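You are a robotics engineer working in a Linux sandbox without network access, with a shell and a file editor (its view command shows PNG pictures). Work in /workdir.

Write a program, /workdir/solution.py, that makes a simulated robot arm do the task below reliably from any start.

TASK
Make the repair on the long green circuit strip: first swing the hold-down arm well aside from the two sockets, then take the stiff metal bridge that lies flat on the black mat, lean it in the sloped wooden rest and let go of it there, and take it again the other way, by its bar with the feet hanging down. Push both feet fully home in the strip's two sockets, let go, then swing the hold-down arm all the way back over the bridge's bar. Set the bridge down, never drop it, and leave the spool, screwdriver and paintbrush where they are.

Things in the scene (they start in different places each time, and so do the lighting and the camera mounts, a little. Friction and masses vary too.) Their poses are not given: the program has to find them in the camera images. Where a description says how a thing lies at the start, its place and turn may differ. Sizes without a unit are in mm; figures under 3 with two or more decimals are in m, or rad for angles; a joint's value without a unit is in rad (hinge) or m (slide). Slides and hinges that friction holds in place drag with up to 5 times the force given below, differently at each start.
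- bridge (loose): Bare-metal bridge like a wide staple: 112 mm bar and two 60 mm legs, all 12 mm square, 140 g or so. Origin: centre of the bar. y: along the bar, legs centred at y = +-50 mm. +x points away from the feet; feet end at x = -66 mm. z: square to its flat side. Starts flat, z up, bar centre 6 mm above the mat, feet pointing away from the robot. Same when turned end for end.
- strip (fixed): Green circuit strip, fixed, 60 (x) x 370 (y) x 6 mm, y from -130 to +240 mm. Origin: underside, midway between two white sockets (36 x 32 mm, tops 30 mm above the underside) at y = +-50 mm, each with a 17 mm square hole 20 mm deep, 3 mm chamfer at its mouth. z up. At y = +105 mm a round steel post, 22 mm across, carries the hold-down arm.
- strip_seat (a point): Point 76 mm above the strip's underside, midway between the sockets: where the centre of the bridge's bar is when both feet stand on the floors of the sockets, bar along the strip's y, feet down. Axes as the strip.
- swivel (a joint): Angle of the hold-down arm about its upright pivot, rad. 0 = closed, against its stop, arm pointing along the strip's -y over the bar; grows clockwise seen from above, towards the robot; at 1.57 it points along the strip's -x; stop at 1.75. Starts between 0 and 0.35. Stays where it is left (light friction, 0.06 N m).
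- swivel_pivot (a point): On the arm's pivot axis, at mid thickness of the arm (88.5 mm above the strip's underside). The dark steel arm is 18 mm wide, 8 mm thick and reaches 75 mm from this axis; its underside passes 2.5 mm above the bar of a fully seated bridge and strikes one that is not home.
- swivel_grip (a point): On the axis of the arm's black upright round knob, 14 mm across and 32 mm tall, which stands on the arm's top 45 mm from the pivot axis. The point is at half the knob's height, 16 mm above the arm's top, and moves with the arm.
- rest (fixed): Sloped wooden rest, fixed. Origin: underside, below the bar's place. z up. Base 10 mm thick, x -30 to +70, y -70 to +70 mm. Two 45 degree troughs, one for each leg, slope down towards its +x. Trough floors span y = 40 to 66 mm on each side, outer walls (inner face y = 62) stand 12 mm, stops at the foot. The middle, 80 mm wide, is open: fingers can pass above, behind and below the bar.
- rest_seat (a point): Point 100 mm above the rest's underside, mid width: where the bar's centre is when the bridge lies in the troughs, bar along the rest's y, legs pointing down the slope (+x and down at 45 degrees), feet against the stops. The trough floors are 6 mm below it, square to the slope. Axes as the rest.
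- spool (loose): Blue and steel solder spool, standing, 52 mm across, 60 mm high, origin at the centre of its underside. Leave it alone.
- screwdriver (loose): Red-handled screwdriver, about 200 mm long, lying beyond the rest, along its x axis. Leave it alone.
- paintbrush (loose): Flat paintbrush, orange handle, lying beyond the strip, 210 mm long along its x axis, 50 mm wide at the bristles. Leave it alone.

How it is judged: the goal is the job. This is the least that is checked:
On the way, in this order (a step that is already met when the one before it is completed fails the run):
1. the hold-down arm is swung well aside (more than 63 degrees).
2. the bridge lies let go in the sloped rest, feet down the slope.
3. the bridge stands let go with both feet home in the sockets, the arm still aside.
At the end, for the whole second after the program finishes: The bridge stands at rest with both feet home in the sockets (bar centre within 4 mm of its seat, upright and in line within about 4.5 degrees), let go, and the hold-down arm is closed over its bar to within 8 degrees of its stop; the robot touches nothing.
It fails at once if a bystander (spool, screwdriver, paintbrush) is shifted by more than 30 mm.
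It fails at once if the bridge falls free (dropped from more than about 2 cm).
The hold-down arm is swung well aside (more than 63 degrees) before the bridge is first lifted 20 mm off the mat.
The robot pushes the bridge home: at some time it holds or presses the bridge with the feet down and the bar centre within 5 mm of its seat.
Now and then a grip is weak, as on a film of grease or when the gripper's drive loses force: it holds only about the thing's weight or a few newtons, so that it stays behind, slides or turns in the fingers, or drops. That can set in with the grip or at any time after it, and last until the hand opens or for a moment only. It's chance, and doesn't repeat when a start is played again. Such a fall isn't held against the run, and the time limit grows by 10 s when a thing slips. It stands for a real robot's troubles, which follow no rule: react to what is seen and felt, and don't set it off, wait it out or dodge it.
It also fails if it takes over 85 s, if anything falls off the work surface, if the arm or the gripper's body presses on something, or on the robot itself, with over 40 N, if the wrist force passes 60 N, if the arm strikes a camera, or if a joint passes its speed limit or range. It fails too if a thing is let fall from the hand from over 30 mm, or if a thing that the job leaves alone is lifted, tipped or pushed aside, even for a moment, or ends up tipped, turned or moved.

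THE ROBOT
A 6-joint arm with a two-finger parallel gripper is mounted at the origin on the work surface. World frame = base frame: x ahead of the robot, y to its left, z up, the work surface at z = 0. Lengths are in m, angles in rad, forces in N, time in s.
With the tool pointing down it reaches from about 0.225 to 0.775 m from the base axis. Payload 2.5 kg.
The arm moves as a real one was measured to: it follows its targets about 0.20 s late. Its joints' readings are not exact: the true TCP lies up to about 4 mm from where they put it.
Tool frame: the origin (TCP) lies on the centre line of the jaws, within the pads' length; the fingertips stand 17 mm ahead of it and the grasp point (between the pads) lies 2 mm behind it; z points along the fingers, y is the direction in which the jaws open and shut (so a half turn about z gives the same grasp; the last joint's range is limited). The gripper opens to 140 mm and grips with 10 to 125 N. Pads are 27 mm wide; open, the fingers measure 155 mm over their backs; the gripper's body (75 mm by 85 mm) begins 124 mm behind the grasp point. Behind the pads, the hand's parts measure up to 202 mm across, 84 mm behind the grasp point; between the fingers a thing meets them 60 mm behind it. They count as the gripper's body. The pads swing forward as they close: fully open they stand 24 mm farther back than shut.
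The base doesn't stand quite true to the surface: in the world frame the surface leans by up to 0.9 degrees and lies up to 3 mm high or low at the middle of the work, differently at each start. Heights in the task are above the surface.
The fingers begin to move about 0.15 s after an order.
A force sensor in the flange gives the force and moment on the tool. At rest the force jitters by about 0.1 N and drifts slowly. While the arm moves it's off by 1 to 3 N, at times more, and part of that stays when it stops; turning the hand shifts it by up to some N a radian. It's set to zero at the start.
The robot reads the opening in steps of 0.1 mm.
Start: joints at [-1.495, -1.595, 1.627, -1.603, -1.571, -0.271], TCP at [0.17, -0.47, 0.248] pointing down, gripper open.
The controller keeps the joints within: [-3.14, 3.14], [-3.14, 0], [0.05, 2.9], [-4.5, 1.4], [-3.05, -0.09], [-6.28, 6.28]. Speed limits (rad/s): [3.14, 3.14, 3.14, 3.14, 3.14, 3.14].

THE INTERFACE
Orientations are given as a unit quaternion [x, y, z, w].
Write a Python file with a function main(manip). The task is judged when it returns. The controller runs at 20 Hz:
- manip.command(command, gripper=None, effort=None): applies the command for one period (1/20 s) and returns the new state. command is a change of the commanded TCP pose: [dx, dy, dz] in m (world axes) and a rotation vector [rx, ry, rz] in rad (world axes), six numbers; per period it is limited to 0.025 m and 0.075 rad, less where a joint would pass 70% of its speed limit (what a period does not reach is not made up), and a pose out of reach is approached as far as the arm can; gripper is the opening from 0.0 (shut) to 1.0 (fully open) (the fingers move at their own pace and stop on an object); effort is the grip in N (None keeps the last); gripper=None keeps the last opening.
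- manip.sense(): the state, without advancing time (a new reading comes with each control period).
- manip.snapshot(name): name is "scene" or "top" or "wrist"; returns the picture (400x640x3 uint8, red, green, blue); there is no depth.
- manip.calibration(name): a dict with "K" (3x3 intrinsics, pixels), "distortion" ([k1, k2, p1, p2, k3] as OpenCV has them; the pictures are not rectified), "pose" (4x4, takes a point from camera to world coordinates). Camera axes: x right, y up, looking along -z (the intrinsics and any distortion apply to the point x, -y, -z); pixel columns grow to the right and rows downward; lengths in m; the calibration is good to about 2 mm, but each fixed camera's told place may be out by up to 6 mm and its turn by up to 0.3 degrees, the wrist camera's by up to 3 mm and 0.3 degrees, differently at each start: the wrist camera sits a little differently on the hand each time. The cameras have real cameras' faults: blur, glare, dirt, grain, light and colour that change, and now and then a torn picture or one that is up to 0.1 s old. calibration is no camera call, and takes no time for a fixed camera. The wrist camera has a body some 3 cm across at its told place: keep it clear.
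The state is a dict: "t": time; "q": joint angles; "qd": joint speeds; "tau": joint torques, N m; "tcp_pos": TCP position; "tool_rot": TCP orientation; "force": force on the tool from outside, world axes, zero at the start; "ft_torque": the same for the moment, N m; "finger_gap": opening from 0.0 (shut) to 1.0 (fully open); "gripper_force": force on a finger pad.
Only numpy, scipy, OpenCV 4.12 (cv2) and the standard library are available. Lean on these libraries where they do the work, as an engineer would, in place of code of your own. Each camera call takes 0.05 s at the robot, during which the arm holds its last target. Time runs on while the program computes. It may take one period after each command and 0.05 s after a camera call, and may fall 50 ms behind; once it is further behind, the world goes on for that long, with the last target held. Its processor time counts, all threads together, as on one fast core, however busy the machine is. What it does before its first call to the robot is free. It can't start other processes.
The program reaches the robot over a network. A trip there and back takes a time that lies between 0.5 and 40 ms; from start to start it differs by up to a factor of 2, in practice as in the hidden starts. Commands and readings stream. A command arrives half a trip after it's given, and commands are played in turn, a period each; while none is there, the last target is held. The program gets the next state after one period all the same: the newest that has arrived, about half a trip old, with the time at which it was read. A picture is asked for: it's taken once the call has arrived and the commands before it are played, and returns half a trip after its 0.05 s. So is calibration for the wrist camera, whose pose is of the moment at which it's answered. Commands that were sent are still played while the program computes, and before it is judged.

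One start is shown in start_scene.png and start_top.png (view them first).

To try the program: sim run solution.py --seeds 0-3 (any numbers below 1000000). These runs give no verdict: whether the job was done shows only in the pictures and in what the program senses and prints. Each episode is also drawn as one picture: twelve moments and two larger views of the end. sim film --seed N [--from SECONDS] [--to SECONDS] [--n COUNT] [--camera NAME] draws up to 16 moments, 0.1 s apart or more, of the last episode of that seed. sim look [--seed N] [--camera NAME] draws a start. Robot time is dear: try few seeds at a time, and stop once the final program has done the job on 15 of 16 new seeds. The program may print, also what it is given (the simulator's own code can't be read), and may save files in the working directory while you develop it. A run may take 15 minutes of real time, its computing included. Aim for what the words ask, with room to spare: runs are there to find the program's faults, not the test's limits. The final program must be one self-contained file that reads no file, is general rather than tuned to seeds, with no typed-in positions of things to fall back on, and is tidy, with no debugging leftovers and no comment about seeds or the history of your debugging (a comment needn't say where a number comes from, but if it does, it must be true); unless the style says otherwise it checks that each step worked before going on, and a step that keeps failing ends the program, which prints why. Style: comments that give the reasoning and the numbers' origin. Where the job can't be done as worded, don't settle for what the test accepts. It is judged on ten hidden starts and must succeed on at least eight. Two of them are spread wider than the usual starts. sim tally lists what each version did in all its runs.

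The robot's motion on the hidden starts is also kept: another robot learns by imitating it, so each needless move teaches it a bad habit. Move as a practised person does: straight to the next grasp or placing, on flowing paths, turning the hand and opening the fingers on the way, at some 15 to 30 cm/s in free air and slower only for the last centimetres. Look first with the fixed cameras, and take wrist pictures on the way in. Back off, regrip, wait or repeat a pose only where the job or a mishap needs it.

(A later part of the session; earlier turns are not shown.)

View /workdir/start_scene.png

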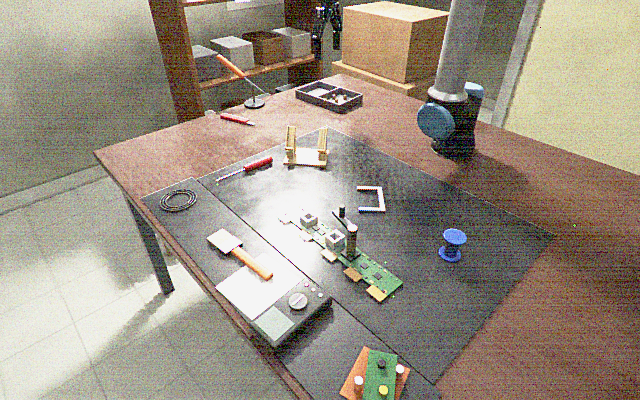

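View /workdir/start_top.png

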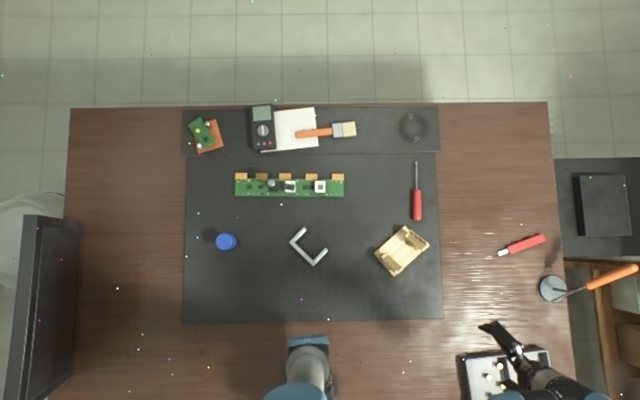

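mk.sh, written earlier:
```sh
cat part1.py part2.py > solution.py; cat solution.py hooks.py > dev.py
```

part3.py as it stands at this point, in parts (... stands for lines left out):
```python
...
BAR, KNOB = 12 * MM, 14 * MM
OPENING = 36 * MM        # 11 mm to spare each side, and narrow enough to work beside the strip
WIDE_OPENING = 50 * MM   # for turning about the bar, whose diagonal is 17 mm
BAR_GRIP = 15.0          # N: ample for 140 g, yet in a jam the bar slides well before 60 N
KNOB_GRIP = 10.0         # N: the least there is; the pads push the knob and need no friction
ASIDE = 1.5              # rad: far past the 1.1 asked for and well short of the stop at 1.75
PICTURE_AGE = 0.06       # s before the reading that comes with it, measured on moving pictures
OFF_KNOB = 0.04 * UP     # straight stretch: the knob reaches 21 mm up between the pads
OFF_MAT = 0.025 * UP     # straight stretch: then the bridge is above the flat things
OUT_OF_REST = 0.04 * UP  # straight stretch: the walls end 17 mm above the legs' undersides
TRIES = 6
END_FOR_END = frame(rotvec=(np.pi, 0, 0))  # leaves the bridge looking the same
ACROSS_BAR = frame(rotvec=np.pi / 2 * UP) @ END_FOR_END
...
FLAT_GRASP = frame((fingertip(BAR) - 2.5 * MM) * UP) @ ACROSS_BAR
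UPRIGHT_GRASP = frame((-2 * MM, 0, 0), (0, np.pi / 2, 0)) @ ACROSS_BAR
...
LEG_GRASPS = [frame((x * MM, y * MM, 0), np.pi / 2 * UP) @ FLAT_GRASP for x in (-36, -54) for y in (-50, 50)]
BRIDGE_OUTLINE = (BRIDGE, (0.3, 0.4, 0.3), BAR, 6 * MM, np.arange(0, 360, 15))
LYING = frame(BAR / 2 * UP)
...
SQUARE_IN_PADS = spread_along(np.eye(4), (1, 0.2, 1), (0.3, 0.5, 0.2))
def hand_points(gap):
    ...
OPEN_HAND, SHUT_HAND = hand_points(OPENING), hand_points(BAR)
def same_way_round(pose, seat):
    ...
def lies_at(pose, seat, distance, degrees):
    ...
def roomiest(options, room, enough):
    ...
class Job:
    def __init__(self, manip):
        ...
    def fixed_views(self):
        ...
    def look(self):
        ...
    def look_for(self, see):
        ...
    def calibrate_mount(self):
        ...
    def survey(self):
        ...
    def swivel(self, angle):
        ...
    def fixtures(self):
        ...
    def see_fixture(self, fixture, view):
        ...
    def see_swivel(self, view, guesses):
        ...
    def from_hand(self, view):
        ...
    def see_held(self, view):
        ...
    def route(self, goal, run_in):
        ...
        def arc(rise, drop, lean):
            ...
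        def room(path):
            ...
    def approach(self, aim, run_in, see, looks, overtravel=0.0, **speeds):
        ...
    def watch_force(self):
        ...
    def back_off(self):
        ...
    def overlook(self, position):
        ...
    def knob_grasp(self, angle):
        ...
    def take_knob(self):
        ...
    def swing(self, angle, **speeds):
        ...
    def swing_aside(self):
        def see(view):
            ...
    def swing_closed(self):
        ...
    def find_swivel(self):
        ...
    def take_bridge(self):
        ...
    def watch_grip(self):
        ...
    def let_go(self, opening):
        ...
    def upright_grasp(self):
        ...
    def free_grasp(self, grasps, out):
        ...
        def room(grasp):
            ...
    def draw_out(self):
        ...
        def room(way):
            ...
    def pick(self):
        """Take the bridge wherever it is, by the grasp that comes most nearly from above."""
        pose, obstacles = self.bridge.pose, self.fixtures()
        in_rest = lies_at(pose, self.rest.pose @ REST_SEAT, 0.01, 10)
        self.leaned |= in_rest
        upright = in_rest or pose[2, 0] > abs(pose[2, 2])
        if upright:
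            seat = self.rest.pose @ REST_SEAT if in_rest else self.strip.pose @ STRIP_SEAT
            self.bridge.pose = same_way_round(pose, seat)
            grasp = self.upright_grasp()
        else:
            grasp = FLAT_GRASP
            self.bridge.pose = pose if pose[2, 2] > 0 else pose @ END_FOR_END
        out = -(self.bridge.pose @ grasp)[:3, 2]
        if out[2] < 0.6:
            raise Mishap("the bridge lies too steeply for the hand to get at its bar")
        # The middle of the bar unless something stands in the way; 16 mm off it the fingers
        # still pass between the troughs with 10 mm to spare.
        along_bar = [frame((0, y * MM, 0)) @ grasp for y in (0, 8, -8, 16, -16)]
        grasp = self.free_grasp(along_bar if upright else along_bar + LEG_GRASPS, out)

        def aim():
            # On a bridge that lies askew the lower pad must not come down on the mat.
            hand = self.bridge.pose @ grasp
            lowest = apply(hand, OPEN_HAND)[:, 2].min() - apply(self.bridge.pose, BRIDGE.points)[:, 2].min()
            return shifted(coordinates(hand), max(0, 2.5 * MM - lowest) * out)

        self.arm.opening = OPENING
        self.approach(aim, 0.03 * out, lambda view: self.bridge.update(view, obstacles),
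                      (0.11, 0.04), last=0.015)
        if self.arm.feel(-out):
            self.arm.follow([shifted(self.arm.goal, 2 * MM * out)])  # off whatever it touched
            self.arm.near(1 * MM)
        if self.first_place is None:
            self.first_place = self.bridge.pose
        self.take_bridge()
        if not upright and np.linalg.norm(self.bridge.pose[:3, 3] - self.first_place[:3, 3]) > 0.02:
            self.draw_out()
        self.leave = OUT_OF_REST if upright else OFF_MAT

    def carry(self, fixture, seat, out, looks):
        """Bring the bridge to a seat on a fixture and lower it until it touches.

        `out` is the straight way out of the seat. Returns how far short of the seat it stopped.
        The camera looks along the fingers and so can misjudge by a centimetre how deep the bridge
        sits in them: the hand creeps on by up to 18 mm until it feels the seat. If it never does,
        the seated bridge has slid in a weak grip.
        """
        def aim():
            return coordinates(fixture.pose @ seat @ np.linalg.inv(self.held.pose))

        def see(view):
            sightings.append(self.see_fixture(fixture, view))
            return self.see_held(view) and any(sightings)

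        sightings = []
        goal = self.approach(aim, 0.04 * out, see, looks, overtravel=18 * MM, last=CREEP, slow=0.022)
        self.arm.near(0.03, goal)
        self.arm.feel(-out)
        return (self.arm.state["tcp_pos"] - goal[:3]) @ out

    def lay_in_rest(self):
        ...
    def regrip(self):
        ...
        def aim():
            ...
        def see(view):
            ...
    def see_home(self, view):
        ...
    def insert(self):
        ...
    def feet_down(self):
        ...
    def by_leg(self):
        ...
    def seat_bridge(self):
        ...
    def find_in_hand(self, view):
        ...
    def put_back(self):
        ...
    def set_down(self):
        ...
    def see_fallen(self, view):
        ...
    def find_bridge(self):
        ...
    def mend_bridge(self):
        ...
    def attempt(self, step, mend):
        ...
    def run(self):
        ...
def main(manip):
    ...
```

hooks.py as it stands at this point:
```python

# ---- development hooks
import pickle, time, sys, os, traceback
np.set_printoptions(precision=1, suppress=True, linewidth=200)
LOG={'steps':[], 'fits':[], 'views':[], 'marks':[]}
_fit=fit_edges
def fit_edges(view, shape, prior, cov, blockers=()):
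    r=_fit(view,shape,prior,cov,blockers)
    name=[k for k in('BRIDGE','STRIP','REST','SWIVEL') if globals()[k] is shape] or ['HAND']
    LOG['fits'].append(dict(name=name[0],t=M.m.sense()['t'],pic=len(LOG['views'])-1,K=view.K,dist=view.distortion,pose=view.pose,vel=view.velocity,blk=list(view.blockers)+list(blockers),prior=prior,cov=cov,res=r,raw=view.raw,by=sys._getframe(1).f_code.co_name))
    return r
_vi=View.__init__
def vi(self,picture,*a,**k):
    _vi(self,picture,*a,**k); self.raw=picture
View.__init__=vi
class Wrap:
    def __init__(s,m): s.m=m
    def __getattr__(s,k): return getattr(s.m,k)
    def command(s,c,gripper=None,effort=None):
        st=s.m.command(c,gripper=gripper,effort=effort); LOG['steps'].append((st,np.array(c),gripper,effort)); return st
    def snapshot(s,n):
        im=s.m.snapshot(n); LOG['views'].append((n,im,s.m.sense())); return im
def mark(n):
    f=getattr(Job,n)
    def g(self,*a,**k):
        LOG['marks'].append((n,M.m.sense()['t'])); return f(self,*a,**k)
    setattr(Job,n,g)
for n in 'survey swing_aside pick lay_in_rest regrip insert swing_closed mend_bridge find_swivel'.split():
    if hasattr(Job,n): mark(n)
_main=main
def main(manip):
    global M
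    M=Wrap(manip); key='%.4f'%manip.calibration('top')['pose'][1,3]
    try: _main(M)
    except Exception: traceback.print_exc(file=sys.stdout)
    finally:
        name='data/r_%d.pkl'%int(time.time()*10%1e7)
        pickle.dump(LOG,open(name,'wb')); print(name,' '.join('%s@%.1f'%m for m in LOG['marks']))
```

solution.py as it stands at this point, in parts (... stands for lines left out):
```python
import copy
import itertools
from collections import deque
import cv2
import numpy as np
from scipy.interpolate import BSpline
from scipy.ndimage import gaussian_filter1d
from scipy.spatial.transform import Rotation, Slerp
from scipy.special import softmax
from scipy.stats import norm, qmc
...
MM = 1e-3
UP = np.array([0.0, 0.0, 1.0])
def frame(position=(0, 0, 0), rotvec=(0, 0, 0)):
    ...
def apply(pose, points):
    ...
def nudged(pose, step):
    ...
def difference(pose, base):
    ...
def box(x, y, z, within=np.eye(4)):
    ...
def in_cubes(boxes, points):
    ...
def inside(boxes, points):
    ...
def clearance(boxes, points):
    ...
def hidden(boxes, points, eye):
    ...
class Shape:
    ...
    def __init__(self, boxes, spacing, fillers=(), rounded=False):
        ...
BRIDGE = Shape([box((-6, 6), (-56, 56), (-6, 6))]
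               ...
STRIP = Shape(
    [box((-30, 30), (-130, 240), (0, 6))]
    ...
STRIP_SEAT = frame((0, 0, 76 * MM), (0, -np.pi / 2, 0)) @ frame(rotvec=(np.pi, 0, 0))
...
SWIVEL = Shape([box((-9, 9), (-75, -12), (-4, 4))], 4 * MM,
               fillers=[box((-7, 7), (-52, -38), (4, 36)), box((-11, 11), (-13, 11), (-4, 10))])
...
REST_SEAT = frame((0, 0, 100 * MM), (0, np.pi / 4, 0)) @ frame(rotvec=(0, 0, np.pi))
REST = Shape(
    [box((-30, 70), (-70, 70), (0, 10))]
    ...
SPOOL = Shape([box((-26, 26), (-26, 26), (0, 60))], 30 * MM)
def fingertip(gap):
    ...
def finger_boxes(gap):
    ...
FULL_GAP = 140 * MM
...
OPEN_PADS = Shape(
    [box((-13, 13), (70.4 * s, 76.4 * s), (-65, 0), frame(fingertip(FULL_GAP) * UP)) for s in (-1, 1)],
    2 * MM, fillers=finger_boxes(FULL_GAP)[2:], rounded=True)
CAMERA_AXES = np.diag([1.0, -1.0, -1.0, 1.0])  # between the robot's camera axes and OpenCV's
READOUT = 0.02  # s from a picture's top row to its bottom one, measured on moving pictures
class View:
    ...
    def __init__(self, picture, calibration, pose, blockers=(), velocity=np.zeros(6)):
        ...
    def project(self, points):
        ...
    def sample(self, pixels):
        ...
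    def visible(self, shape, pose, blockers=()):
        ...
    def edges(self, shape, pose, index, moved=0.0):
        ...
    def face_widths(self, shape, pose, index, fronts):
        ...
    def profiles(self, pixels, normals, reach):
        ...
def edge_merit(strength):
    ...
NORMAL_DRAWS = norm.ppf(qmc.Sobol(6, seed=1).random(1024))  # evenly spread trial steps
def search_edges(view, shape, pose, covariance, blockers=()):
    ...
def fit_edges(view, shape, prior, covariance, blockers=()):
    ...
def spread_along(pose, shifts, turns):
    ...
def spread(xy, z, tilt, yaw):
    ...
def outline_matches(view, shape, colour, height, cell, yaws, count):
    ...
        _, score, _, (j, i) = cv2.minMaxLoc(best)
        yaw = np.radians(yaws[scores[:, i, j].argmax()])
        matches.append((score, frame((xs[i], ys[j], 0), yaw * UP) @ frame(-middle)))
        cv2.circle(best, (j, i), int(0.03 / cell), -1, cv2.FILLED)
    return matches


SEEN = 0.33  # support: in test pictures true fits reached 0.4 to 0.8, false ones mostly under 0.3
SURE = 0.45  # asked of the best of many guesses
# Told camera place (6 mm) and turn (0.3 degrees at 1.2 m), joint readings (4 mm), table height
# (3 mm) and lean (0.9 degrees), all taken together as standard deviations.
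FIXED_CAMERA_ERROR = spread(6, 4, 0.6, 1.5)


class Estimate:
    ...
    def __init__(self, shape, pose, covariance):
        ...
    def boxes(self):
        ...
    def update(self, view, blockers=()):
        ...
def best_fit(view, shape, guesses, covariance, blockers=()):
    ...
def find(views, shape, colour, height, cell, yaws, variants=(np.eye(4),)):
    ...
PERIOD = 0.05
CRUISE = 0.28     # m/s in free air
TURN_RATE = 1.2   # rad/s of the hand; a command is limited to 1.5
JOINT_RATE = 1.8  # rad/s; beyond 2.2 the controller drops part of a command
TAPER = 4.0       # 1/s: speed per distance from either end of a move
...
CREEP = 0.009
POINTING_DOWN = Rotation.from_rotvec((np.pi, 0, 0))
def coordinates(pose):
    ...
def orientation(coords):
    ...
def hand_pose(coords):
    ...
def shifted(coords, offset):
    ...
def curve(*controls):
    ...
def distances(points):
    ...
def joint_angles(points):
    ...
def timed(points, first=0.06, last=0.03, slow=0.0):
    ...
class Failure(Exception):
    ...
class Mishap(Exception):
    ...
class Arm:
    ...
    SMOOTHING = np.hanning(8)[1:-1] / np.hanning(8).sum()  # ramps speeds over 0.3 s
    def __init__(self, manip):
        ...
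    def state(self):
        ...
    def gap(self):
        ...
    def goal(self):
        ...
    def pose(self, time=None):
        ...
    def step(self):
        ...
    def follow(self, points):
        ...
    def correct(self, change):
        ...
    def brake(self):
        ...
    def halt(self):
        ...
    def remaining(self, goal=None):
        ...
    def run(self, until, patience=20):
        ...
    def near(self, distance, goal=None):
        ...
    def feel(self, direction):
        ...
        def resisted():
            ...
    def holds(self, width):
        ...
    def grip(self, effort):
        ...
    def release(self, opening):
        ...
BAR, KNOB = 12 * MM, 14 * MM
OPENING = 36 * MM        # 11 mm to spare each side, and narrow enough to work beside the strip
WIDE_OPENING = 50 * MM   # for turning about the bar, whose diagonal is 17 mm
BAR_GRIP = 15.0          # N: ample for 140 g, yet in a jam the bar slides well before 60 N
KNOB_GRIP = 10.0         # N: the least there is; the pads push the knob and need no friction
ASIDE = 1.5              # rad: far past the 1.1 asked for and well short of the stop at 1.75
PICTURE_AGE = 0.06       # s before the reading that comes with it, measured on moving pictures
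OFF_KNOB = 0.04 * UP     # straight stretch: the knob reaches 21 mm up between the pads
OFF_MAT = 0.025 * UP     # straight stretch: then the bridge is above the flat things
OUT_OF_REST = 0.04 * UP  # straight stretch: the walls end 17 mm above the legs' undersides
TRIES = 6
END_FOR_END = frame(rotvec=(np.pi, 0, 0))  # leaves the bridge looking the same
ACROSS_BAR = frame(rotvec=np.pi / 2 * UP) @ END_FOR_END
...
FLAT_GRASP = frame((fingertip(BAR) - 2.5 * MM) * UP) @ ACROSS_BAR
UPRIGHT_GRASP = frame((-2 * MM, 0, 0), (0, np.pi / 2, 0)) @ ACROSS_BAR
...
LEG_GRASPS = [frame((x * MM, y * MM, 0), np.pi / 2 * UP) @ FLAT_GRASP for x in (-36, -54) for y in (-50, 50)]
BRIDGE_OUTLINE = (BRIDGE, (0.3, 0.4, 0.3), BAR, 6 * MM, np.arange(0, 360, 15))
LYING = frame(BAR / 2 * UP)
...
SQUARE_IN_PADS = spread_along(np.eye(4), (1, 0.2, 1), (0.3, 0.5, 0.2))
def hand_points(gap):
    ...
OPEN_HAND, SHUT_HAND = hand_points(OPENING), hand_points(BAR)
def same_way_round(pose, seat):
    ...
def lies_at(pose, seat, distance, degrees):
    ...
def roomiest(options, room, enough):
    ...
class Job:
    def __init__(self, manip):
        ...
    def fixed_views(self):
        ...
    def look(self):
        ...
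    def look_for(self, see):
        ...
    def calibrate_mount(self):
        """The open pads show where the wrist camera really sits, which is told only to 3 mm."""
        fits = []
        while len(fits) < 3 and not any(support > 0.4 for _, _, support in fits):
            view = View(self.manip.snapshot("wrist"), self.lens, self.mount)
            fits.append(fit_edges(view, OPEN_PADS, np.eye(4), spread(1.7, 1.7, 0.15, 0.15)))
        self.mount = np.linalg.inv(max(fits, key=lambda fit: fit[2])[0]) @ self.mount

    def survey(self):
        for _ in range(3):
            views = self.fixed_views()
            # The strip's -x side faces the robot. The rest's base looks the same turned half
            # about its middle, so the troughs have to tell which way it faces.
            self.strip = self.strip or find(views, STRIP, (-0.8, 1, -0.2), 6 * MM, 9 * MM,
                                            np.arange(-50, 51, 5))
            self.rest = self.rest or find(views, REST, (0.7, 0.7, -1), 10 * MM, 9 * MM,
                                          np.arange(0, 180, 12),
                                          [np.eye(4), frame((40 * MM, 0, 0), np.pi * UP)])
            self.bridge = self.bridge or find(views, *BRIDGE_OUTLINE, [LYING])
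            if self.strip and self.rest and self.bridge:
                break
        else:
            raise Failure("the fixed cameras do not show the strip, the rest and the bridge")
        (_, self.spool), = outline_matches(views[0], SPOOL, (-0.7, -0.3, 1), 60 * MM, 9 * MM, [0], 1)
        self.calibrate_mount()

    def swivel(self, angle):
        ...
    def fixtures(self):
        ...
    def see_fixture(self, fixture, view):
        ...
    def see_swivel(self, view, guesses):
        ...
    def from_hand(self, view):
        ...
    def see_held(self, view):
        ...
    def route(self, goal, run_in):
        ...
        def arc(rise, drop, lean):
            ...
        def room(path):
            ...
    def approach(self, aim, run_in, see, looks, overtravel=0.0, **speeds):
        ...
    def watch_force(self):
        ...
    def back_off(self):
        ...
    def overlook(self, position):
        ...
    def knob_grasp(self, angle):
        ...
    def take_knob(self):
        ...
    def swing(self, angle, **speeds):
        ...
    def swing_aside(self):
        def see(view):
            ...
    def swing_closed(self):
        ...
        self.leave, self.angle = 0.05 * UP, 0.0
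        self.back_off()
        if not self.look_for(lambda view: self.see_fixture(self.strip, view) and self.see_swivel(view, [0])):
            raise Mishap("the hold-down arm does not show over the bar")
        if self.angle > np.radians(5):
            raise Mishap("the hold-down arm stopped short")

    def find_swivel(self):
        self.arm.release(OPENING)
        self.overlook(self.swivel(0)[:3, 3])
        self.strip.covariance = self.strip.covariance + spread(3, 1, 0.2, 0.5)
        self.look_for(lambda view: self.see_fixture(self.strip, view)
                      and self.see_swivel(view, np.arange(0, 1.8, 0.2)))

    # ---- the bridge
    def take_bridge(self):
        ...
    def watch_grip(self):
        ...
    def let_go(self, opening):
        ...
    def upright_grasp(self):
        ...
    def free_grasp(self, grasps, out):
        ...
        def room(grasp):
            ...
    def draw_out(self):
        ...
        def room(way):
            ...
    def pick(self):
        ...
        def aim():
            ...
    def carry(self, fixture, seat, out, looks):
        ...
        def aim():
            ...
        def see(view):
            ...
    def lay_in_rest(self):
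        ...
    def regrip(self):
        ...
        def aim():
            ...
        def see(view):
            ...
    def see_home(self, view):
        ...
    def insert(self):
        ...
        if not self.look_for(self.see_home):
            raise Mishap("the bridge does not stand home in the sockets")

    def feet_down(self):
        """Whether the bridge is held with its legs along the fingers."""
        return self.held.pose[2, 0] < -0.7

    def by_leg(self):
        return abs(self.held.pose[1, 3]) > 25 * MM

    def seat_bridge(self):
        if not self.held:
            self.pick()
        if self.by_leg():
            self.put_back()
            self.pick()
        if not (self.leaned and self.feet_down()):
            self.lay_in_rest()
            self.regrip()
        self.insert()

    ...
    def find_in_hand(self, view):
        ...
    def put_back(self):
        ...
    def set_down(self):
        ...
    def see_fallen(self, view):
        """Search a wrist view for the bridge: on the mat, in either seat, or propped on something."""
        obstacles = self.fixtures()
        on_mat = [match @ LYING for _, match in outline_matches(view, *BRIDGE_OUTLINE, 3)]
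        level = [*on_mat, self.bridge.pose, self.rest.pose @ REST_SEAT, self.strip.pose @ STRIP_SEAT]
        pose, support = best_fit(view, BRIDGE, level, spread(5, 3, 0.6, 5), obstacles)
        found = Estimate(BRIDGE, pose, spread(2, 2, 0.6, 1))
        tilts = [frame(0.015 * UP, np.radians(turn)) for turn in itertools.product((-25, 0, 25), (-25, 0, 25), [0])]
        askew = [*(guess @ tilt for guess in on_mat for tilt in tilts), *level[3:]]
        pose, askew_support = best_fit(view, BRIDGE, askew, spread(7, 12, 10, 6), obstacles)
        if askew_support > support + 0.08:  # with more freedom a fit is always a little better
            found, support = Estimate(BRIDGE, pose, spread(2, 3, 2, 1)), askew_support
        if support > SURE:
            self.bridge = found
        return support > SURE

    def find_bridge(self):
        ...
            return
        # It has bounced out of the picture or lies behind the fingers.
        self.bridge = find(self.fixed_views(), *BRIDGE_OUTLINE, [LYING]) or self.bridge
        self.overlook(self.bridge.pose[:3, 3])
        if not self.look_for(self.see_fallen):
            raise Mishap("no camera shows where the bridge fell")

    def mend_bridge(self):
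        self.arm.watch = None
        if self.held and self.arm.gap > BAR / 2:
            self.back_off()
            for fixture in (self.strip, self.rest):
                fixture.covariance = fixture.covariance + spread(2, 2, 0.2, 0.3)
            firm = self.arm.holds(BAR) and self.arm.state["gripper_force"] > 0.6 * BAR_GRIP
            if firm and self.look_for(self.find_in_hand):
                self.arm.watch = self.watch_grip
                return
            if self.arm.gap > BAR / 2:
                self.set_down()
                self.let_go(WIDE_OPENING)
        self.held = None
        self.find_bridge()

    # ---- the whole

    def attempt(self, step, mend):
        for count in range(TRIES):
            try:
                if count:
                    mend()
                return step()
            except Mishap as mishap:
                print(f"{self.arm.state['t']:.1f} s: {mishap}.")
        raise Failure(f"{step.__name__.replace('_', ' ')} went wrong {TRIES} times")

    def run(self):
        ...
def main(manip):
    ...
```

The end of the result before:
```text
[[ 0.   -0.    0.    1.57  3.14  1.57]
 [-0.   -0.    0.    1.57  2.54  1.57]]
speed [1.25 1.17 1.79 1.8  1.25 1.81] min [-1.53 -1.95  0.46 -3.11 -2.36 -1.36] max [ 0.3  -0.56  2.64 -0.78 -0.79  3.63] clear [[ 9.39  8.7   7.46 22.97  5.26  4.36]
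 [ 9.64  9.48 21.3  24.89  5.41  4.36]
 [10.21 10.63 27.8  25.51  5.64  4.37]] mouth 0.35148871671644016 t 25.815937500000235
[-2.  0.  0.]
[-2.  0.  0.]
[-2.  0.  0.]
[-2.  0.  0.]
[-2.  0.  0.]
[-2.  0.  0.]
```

```bash
cd /workdir && python3 - <<'E'
s=open('part3.py').read()
def rep(a,b):
    global s
    assert s.count(a)==1,(s.count(a),a)
    s=s.replace(a,b)
rep('''        if not upright and np.linalg.norm(self.bridge.pose[:3, 3] - self.first_place[:3, 3]) > 0.02:
''','''        if fallen:
''')
rep('''along_bar if upright else along_bar + LEG_GRASPS, out)''','''along_bar + LEG_GRASPS if fallen else along_bar, out)''')
rep('''        if upright:
            seat =''','''        fallen = not (upright or self.first_place is None or lies_at(pose, self.first_place, 0.02, 180))
        if upright:
            seat =''')
rep('''        self.arm.feel(-out)
        return (''','''        self.arm.feel(-out)
        return (''')
open('part3.py','w').write(s)
h=open('hooks.py').read()
h=h.replace("mend_bridge find_swivel'","mend_bridge find_swivel put_back set_down'")
if '_carry' not in h:
    h=h.replace("_main=main","""_carry=Job.carry
def carry(*a):
    r=_carry(*a); print('short %.1f'%(r*1e3)); return r
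Job.carry=carry
_main=main""")
open('hooks.py','w').write(h)
E
sh mk.sh; tail -5 dev2.py | head -1; grep -n "^PLAN" dev2.py
(cat dev.py; echo "PLAN=[('lay_in_rest',0,.15)]"; cat inj.py) > dev2.py; sim run dev2.py --seeds 10
```

```text
        print('inject',PLAN.pop(0),'%.1f'%self.state['t']); o=self.opening; self.opening=.03
1275:PLAN=[('lay_in_rest',0,.09),('insert',0.55,1)]
seed 10: ran (31.72 s, 0.85 s of it while the program computed)
  peaks (forces smoothed over 0.04 s; joint_speed as a share of its limit): {'wrist_N': 25.44, 'joint_speed': 0.57}
  printed:
    inject ('lay_in_rest', 0, 0.15) 10.5
    10.7 s: the bridge slipped in the fingers.
    short -2.6
    short -0.2
    Done: the bridge is home and the arm 0.9 degrees from its stop.
    data/r_2159035.pkl survey@0.0 swing_aside@0.5 pick@6.2 lay_in_rest@9.1 mend_bridge@10.7 pick@13.6 lay_in_rest@15.7 regrip@18.6 insert@21.0 swing_closed@24.5
seed 10 drawn, picture: /workdir/pics/film_20_10.png
1 run
```

```bash
cd /workdir && (cat dev.py; echo "PLAN=[('lay_in_rest',0,.09)]"; cat inj.py) > dev2.py; sim run dev2.py --seeds 10
```

```text
seed 10: ran (40.31 s, 1.09 s of it while the program computed)
  peaks (forces smoothed over 0.04 s; joint_speed as a share of its limit): {'wrist_N': 25.3, 'joint_speed': 0.57}
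  printed:
    inject ('lay_in_rest', 0, 0.09) 10.8
    11.0 s: the bridge slipped in the fingers.
    short -1.1
    short 0.6
    Done: the bridge is home and the arm 0.7 degrees from its stop.
    data/r_2159813.pkl survey@0.0 swing_aside@0.5 pick@6.1 lay_in_rest@9.0 mend_bridge@11.0 pick@14.2 put_back@18.1 pick@20.9 lay_in_rest@23.9 regrip@27.3 insert@29.6 swing_closed@33.1
seed 10 drawn, picture: /workdir/pics/film_21_10.png
1 run
```

```bash
cd /workdir && sim film --seed 10 --from 13 --to 25 --n 16 --camera wrist; python3 an.py - p
```

```text
picture: /workdir/pics/part_2_10.png
data/r_2159813.pkl [('survey', 0.0167), ('swing_aside', 0.4833), ('pick', 6.1417), ('lay_in_rest', 9.0), ('mend_bridge', 11.025), ('pick', 14.1833), ('put_back', 18.1), ('pick', 20.95), ('lay_in_rest', 23.9167), ('regrip', 27.3333), ('insert', 29.6167), ('swing_closed', 33.0667)]
```

View /workdir/pics/part_2_10.png

View /workdir/p.png

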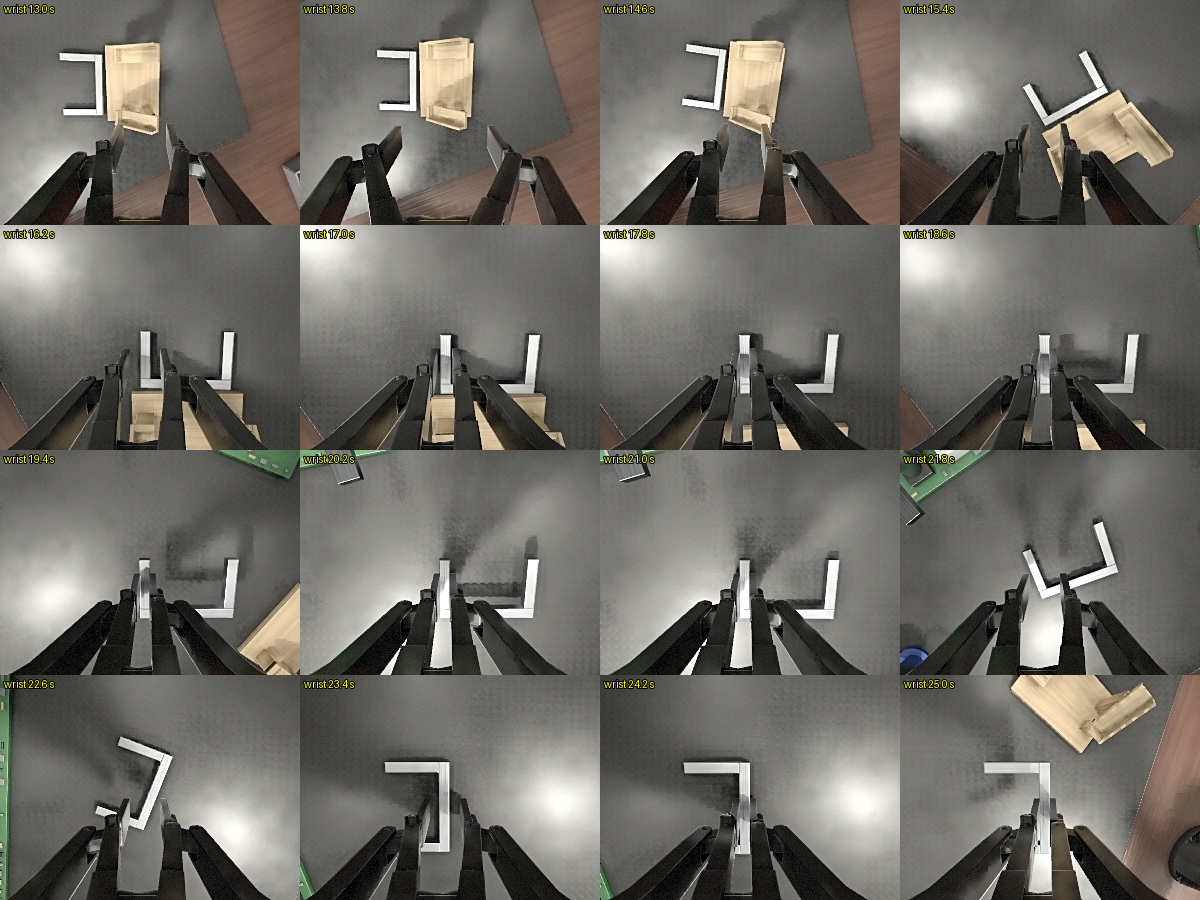

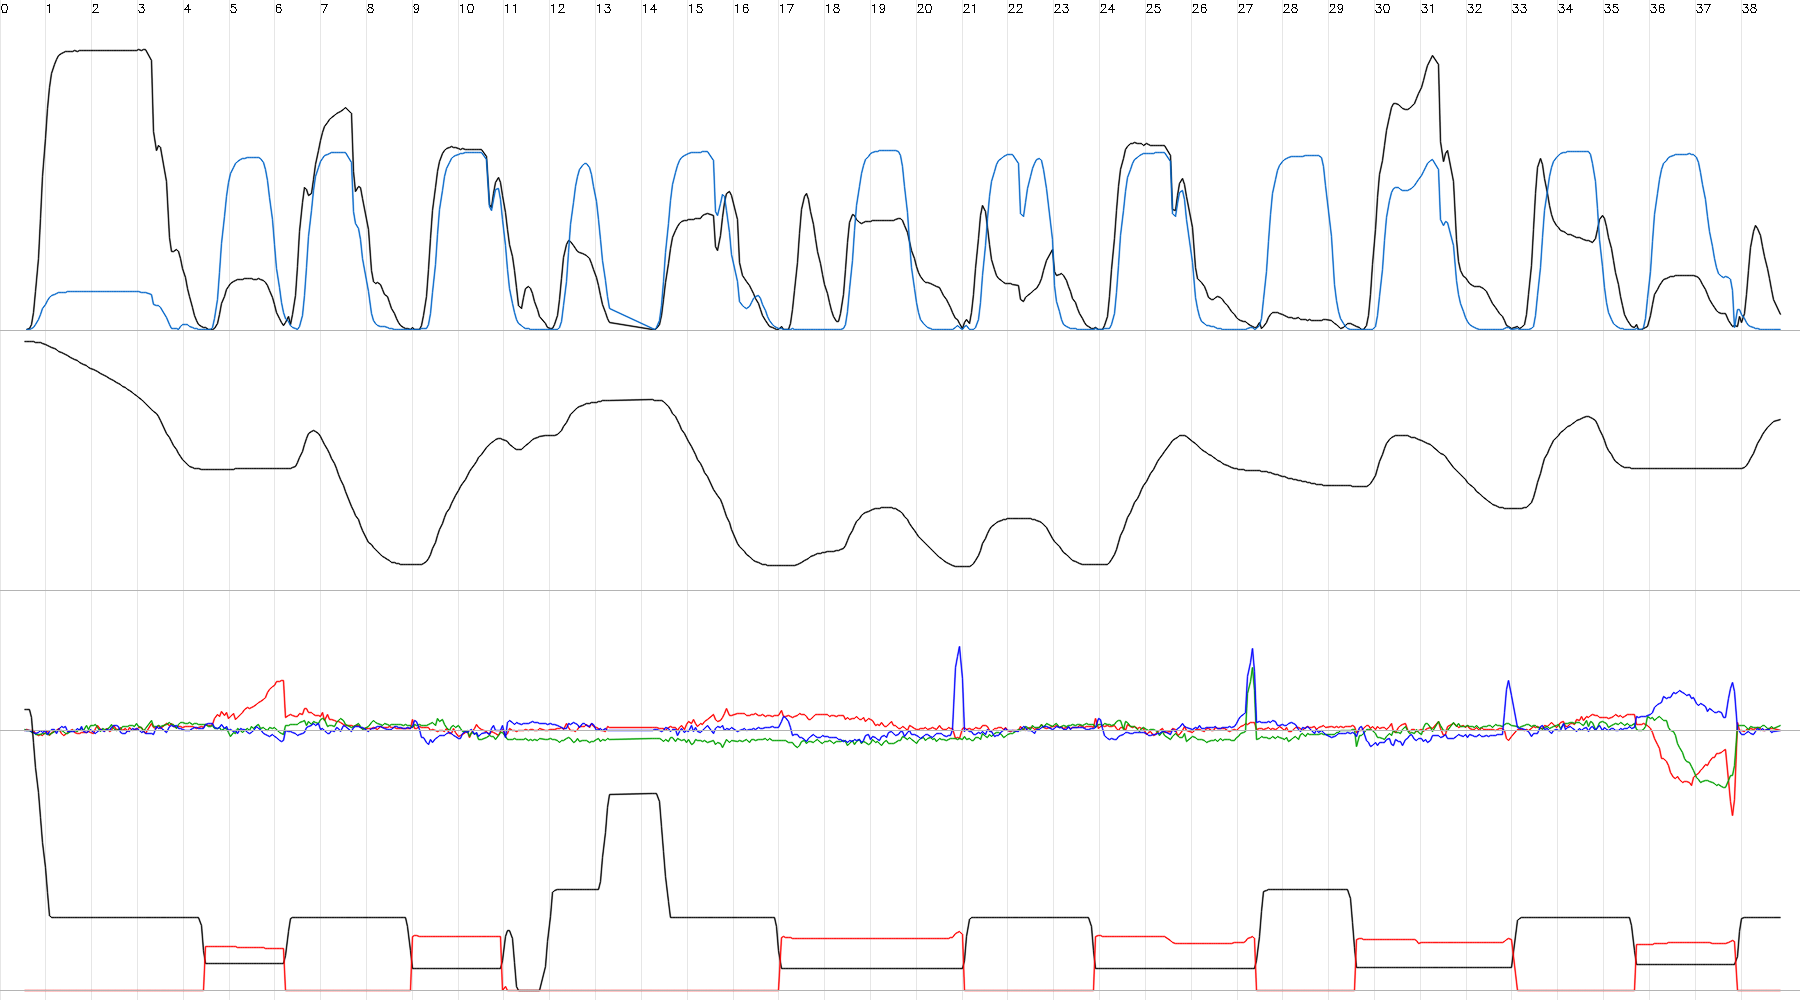

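```bash
cd /workdir && python3 - <<'E'
s=open('part1.py').read()
if not s.startswith('"""'):
    s='''"""Fit the metal bridge into the circuit strip's sockets and close the hold-down arm over it.

Seeing: each thing is modelled as a few boxes whose edges are fitted to the pictures. The fixed
cameras find things to about a centimetre. The sockets leave 2.5 mm of play, so wrist pictures taken
on the way in refine each pose; being placed by the joint readings, they cancel those readings' error.

Moving: each transfer is one smooth arc, checked against the boxes and corrected while under way.
Placings end by touch, because height is what a camera looking down measures worst.

Order: swing the arm aside by its knob, take the bridge flat, lay it in the rest, turn the open hand
a quarter turn about the bar, take it feet down, push it home, swing the arm back against its stop.
Each step is checked; after a mishap the thing is looked for anew and the step is tried again.
"""
'''+s
open('part1.py','w').write(s)
s=open('part2.py').read()
s=s.replace("SEEN = 0.33  # support: in test pictures true fits reached 0.4 to 0.8, false ones mostly under 0.3","SEEN = 0.33  # support: true fits were measured at mostly 0.4 to 0.8, false ones mostly under 0.3")
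open('part2.py','w').write(s)
s=open('part3.py').read()
def rep(a,b):
    global s
    assert s.count(a)==1,(s.count(a),a)
    s=s.replace(a,b)
rep('''        tilts = [frame(0.015 * UP, np.radians(turn)) for turn in itertools.product((-25, 0, 25), (-25, 0, 25), [0])]''',
'''        tilts = [frame(0.015 * UP, np.radians((x, y, 0))) for x in (-25, 0, 25) for y in (-25, 0, 25)]''')
rep('''    def by_leg(self):
''','''    def by_leg(self):
        """Whether a leg is between the pads: the bar's middle is then 50 mm to one side."""
''')
rep('''    def seat_bridge(self):
''','''    def seat_bridge(self):
        """Do what is left of the bridge's way from the mat over the rest into the sockets."""
''')
rep('''    def mend_bridge(self):
''','''    def mend_bridge(self):
        """Keep the bridge if it is still held firmly and can be seen; else let it rest and find it."""
''')
rep('''    def attempt(self, step, mend):
''','''    def attempt(self, step, mend):
        """Do a step, mending after each mishap; a step that keeps failing ends the job."""
''')
rep('''    def find_swivel(self):
''','''    def find_swivel(self):
        """After a mishap at the knob: look from above how the hold-down arm stands."""
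''')
rep('''    def survey(self):
''','''    def survey(self):
        """Find the things with the fixed cameras while the arm is still out of their way."""
''')
open('part3.py','w').write(s)
E
sh mk.sh; awk 'length>110{print FILENAME": "FNR": "length}' solution.py; python3 -m pyflakes solution.py 2>&1 | head; grep -n -i "seed\|debug\|print" solution.py; python3 - <<'E'
import re
s=open('/workdir/solution.py').read()
for n in set(re.findall(r'def (\w+)',s)+re.findall(r'^([A-Z_]+)\b.* = ',s,re.M)):
    if len(re.findall(r'\b'+n+r'\b',s))<2: print('unused',n)
E
wc -l solution.py; sim run solution.py --seeds 20-23
```

```text
solution.py: 530: 111
solution.py: 1260: 112
solution.py: 1310: 111
266:NORMAL_DRAWS = norm.ppf(qmc.Sobol(6, seed=1).random(1024))  # evenly spread trial steps
1300:                print(f"{self.arm.state['t']:.1f} s: {mishap}.")
1310:        print(f"Done: the bridge is home and the arm {abs(np.degrees(self.angle)):.1f} degrees from its stop.")
1317:        print(f"Stopped: {failure}.")
unused main
1317 solution.py
seed 20: ran (25.77 s, 0.24 s of it while the program computed)
  peaks (forces smoothed over 0.04 s; joint_speed as a share of its limit): {'wrist_N': 27.05, 'joint_speed': 0.56}
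  printed:
    Done: the bridge is home and the arm 0.1 degrees from its stop.
seed 21: ran (27.12 s, 0.3 s of it while the program computed)
  peaks (forces smoothed over 0.04 s; joint_speed as a share of its limit): {'wrist_N': 22.7, 'joint_speed': 0.5}
  printed:
    Done: the bridge is home and the arm 0.7 degrees from its stop.
seed 22: ran (25.03 s, 0.22 s of it while the program computed)
  peaks (forces smoothed over 0.04 s; joint_speed as a share of its limit): {'wrist_N': 22.3, 'joint_speed': 0.56}
  printed:
    Done: the bridge is home and the arm 0.9 degrees from its stop.
seed 23: ran (25.21 s, 0.21 s of it while the program computed)
  peaks (forces smoothed over 0.04 s; joint_speed as a share of its limit): {'wrist_N': 31.45, 'joint_speed': 0.56}
  printed:
    Done: the bridge is home and the arm 0.7 degrees from its stop.
seed 20 drawn, picture: /workdir/pics/film_25_20.png
seed 21 drawn, picture: /workdir/pics/film_25_21.png
seed 22 drawn, picture: /workdir/pics/film_25_22.png
seed 23 drawn, picture: /workdir/pics/film_25_23.png
4 run
```

View /workdir/pics/film_25_23.png

```bash
cd /workdir && sim run solution.py --seeds 24-29
```

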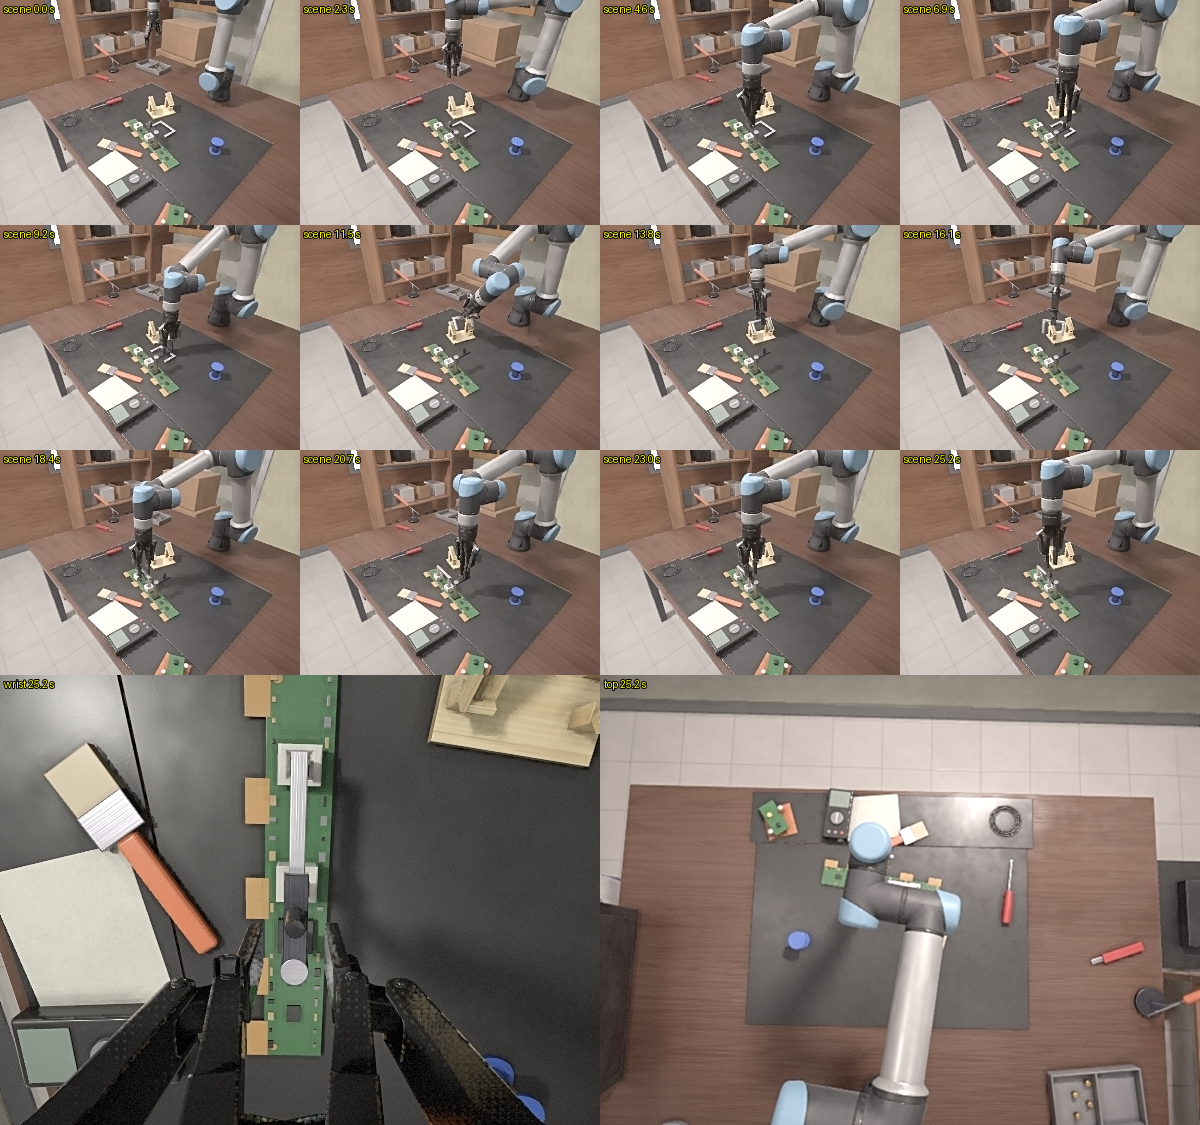

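```text
seed 24: ran (26.37 s, 0.23 s of it while the program computed)
  peaks (forces smoothed over 0.04 s; joint_speed as a share of its limit): {'wrist_N': 27.91, 'joint_speed': 0.57}
  printed:
    Done: the bridge is home and the arm 1.1 degrees from its stop.
seed 25: ran (26.75 s, 0.25 s of it while the program computed)
  peaks (forces smoothed over 0.04 s; joint_speed as a share of its limit): {'wrist_N': 28.42, 'joint_speed': 0.56}
  printed:
    Done: the bridge is home and the arm 0.4 degrees from its stop.
seed 26: ran (25.87 s, 0.17 s of it while the program computed)
  peaks (forces smoothed over 0.04 s; joint_speed as a share of its limit): {'wrist_N': 19.87, 'joint_speed': 0.56}
  printed:
    Done: the bridge is home and the arm 0.7 degrees from its stop.
seed 27: ran (25.86 s, 0.31 s of it while the program computed)
  peaks (forces smoothed over 0.04 s; joint_speed as a share of its limit): {'wrist_N': 22.6, 'joint_speed': 0.57}
  printed:
    Done: the bridge is home and the arm 0.2 degrees from its stop.
seed 28: ran (27.08 s, 0.18 s of it while the program computed)
  peaks (forces smoothed over 0.04 s; joint_speed as a share of its limit): {'wrist_N': 17.98, 'joint_speed': 0.57}
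  printed:
    Done: the bridge is home and the arm 0.1 degrees from its stop.
seed 29: ran (25.13 s, 0.26 s of it while the program computed)
  peaks (forces smoothed over 0.04 s; joint_speed as a share of its limit): {'wrist_N': 27.12, 'joint_speed': 0.56}
  printed:
    Done: the bridge is home and the arm 0.7 degrees from its stop.
seed 24 drawn, picture: /workdir/pics/film_31_24.png
seed 25 drawn, picture: /workdir/pics/film_31_25.png
seed 26 drawn, picture: /workdir/pics/film_31_26.png
seed 27 drawn, picture: /workdir/pics/film_31_27.png
seed 28 drawn, picture: /workdir/pics/film_31_28.png
seed 29 drawn, picture: /workdir/pics/film_31_29.png
6 run
```

```bash
cd /workdir && sim run solution.py --seeds 30-35; sim tally | tail -4; python3 - <<'E'
import cv2,glob,numpy as np
ims=[]
for s in range(20,36):
    im=cv2.imread(glob.glob(f'pics/film_*_{s}.png')[0])[675:1075,130:470].copy()
    cv2.putText(im,str(s),(4,20),0,.7,(0,255,255),2);ims.append(im)
ims+=[ims[0]*0]*2
cv2.imwrite('ends.png',np.vstack([np.hstack(ims[i:i+6]) for i in(0,6,12)]))
E
```

```text
seed 30: ran (26.32 s, 0.22 s of it while the program computed)
  peaks (forces smoothed over 0.04 s; joint_speed as a share of its limit): {'wrist_N': 18.99, 'joint_speed': 0.56}
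  printed:
    Done: the bridge is home and the arm 0.2 degrees from its stop.
seed 31: ran (26.05 s, 0.23 s of it while the program computed)
  peaks (forces smoothed over 0.04 s; joint_speed as a share of its limit): {'wrist_N': 21.87, 'joint_speed': 0.56}
  printed:
    Done: the bridge is home and the arm 0.4 degrees from its stop.
seed 32: ran (25.52 s, 0.21 s of it while the program computed)
  peaks (forces smoothed over 0.04 s; joint_speed as a share of its limit): {'wrist_N': 22.23, 'joint_speed': 0.57}
  printed:
    Done: the bridge is home and the arm 0.7 degrees from its stop.
seed 33: ran (26.32 s, 0.24 s of it while the program computed)
  peaks (forces smoothed over 0.04 s; joint_speed as a share of its limit): {'wrist_N': 22.37, 'joint_speed': 0.56}
  printed:
    Done: the bridge is home and the arm 0.9 degrees from its stop.
seed 34: ran (26.62 s, 0.24 s of it while the program computed)
  peaks (forces smoothed over 0.04 s; joint_speed as a share of its limit): {'wrist_N': 24.96, 'joint_speed': 0.57}
  printed:
    Done: the bridge is home and the arm 0.5 degrees from its stop.
seed 35: ran (25.46 s, 0.23 s of it while the program computed)
  peaks (forces smoothed over 0.04 s; joint_speed as a share of its limit): {'wrist_N': 25.81, 'joint_speed': 0.57}
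  printed:
    Done: the bridge is home and the arm 0.6 degrees from its stop.
seed 30 drawn, picture: /workdir/pics/film_37_30.png
seed 31 drawn, picture: /workdir/pics/film_37_31.png
seed 32 drawn, picture: /workdir/pics/film_37_32.png
seed 33 drawn, picture: /workdir/pics/film_37_33.png
seed 34 drawn, picture: /workdir/pics/film_37_34.png
seed 35 drawn, picture: /workdir/pics/film_37_35.png
6 run
version 10, dev2.py: 2 runs, on seeds 12-13; peak wrist force 30 N, highest fall 59 mm, largest shift of a thing to be left alone 0 mm
version 11, dev2.py: 1 runs, on seeds 10; peak wrist force 25 N, highest fall 31 mm, largest shift of a thing to be left alone 0 mm
version 12, dev2.py: 1 runs, on seeds 10; peak wrist force 25 N, highest fall 26 mm, largest shift of a thing to be left alone 0 mm
version 13, solution.py as it stands: 16 runs, on seeds 20-35; peak wrist force 31 N, highest fall 0 mm, largest shift of a thing to be left alone 0 mm
```

View /workdir/ends.png

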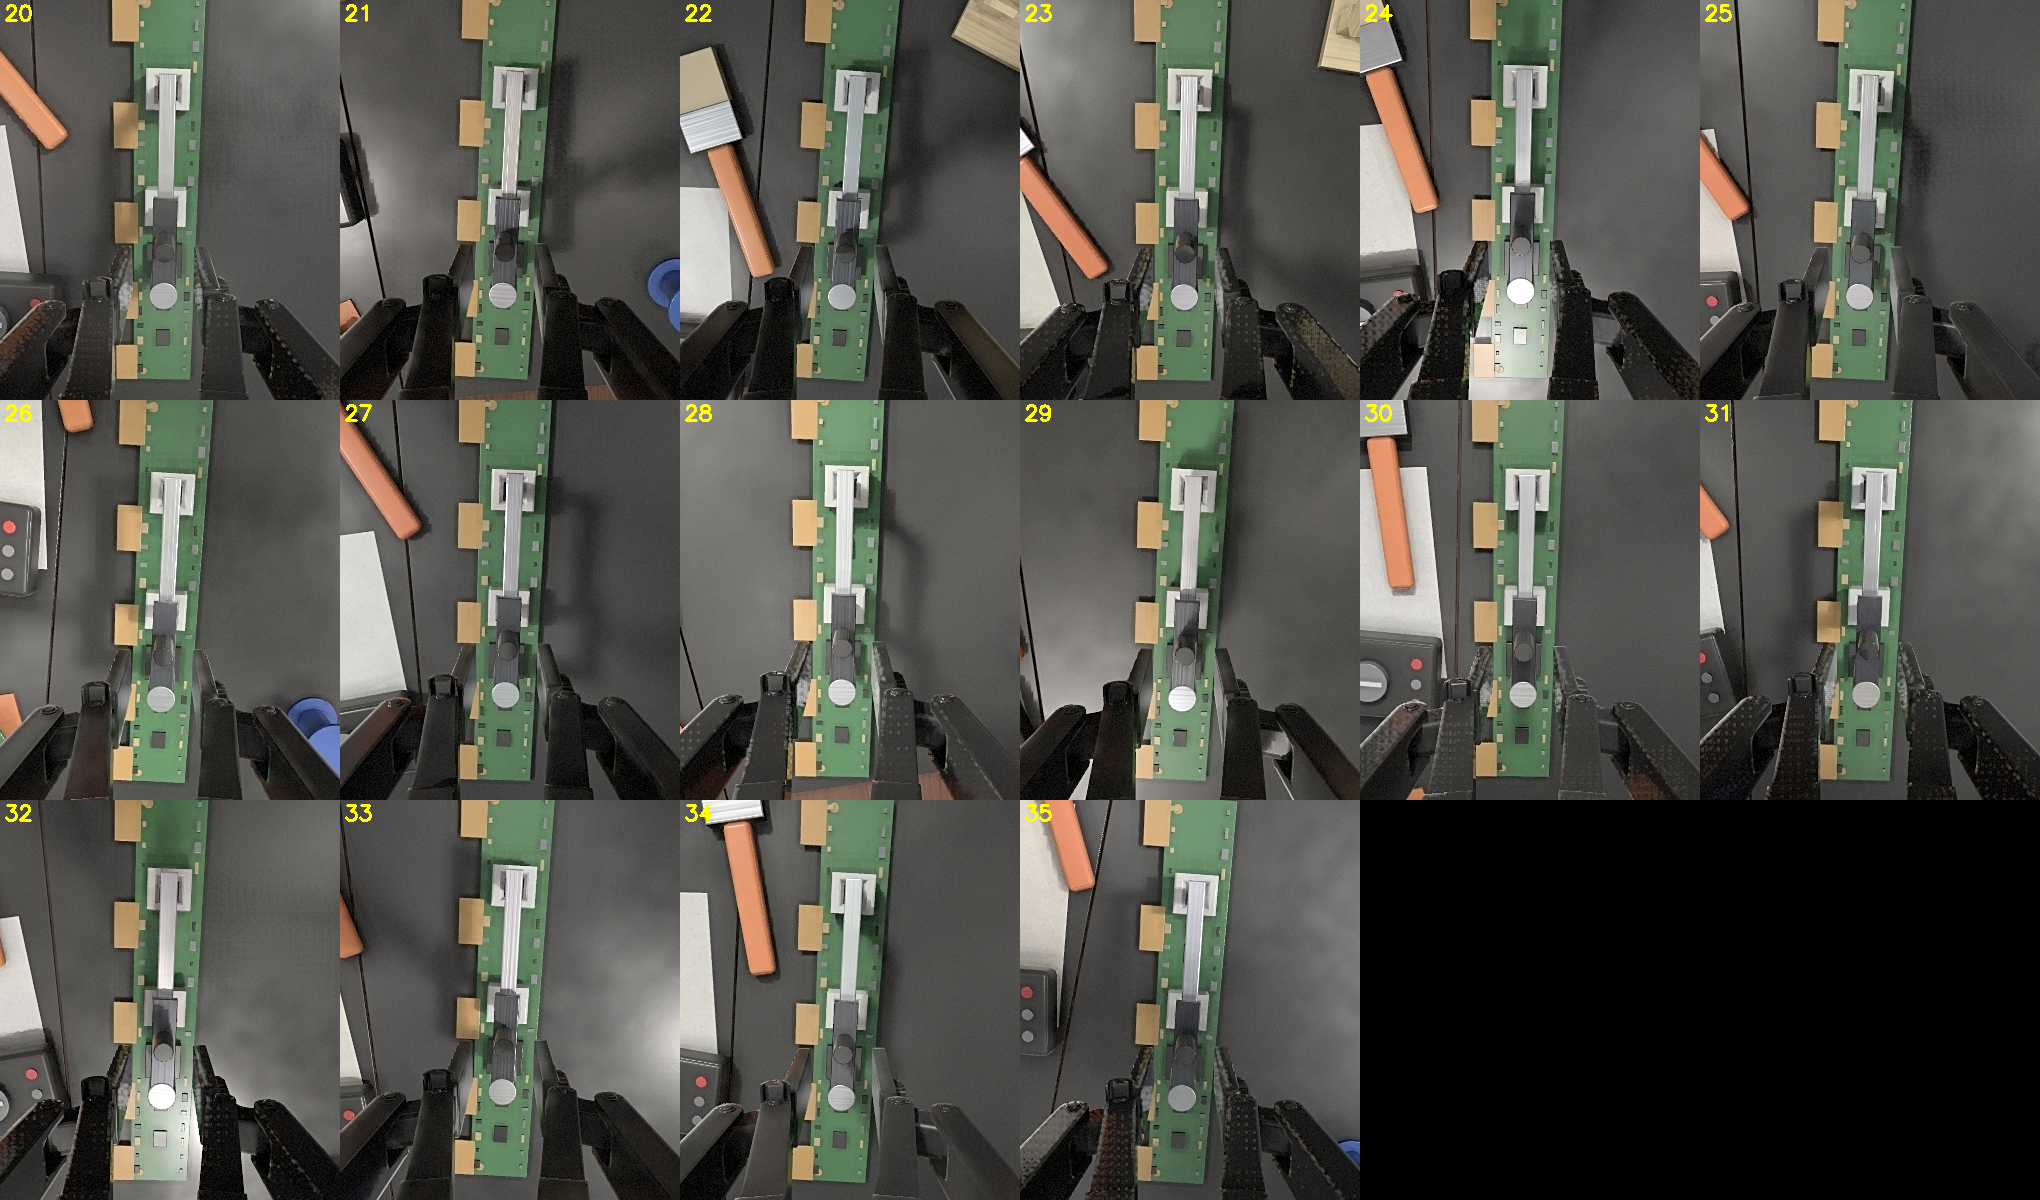

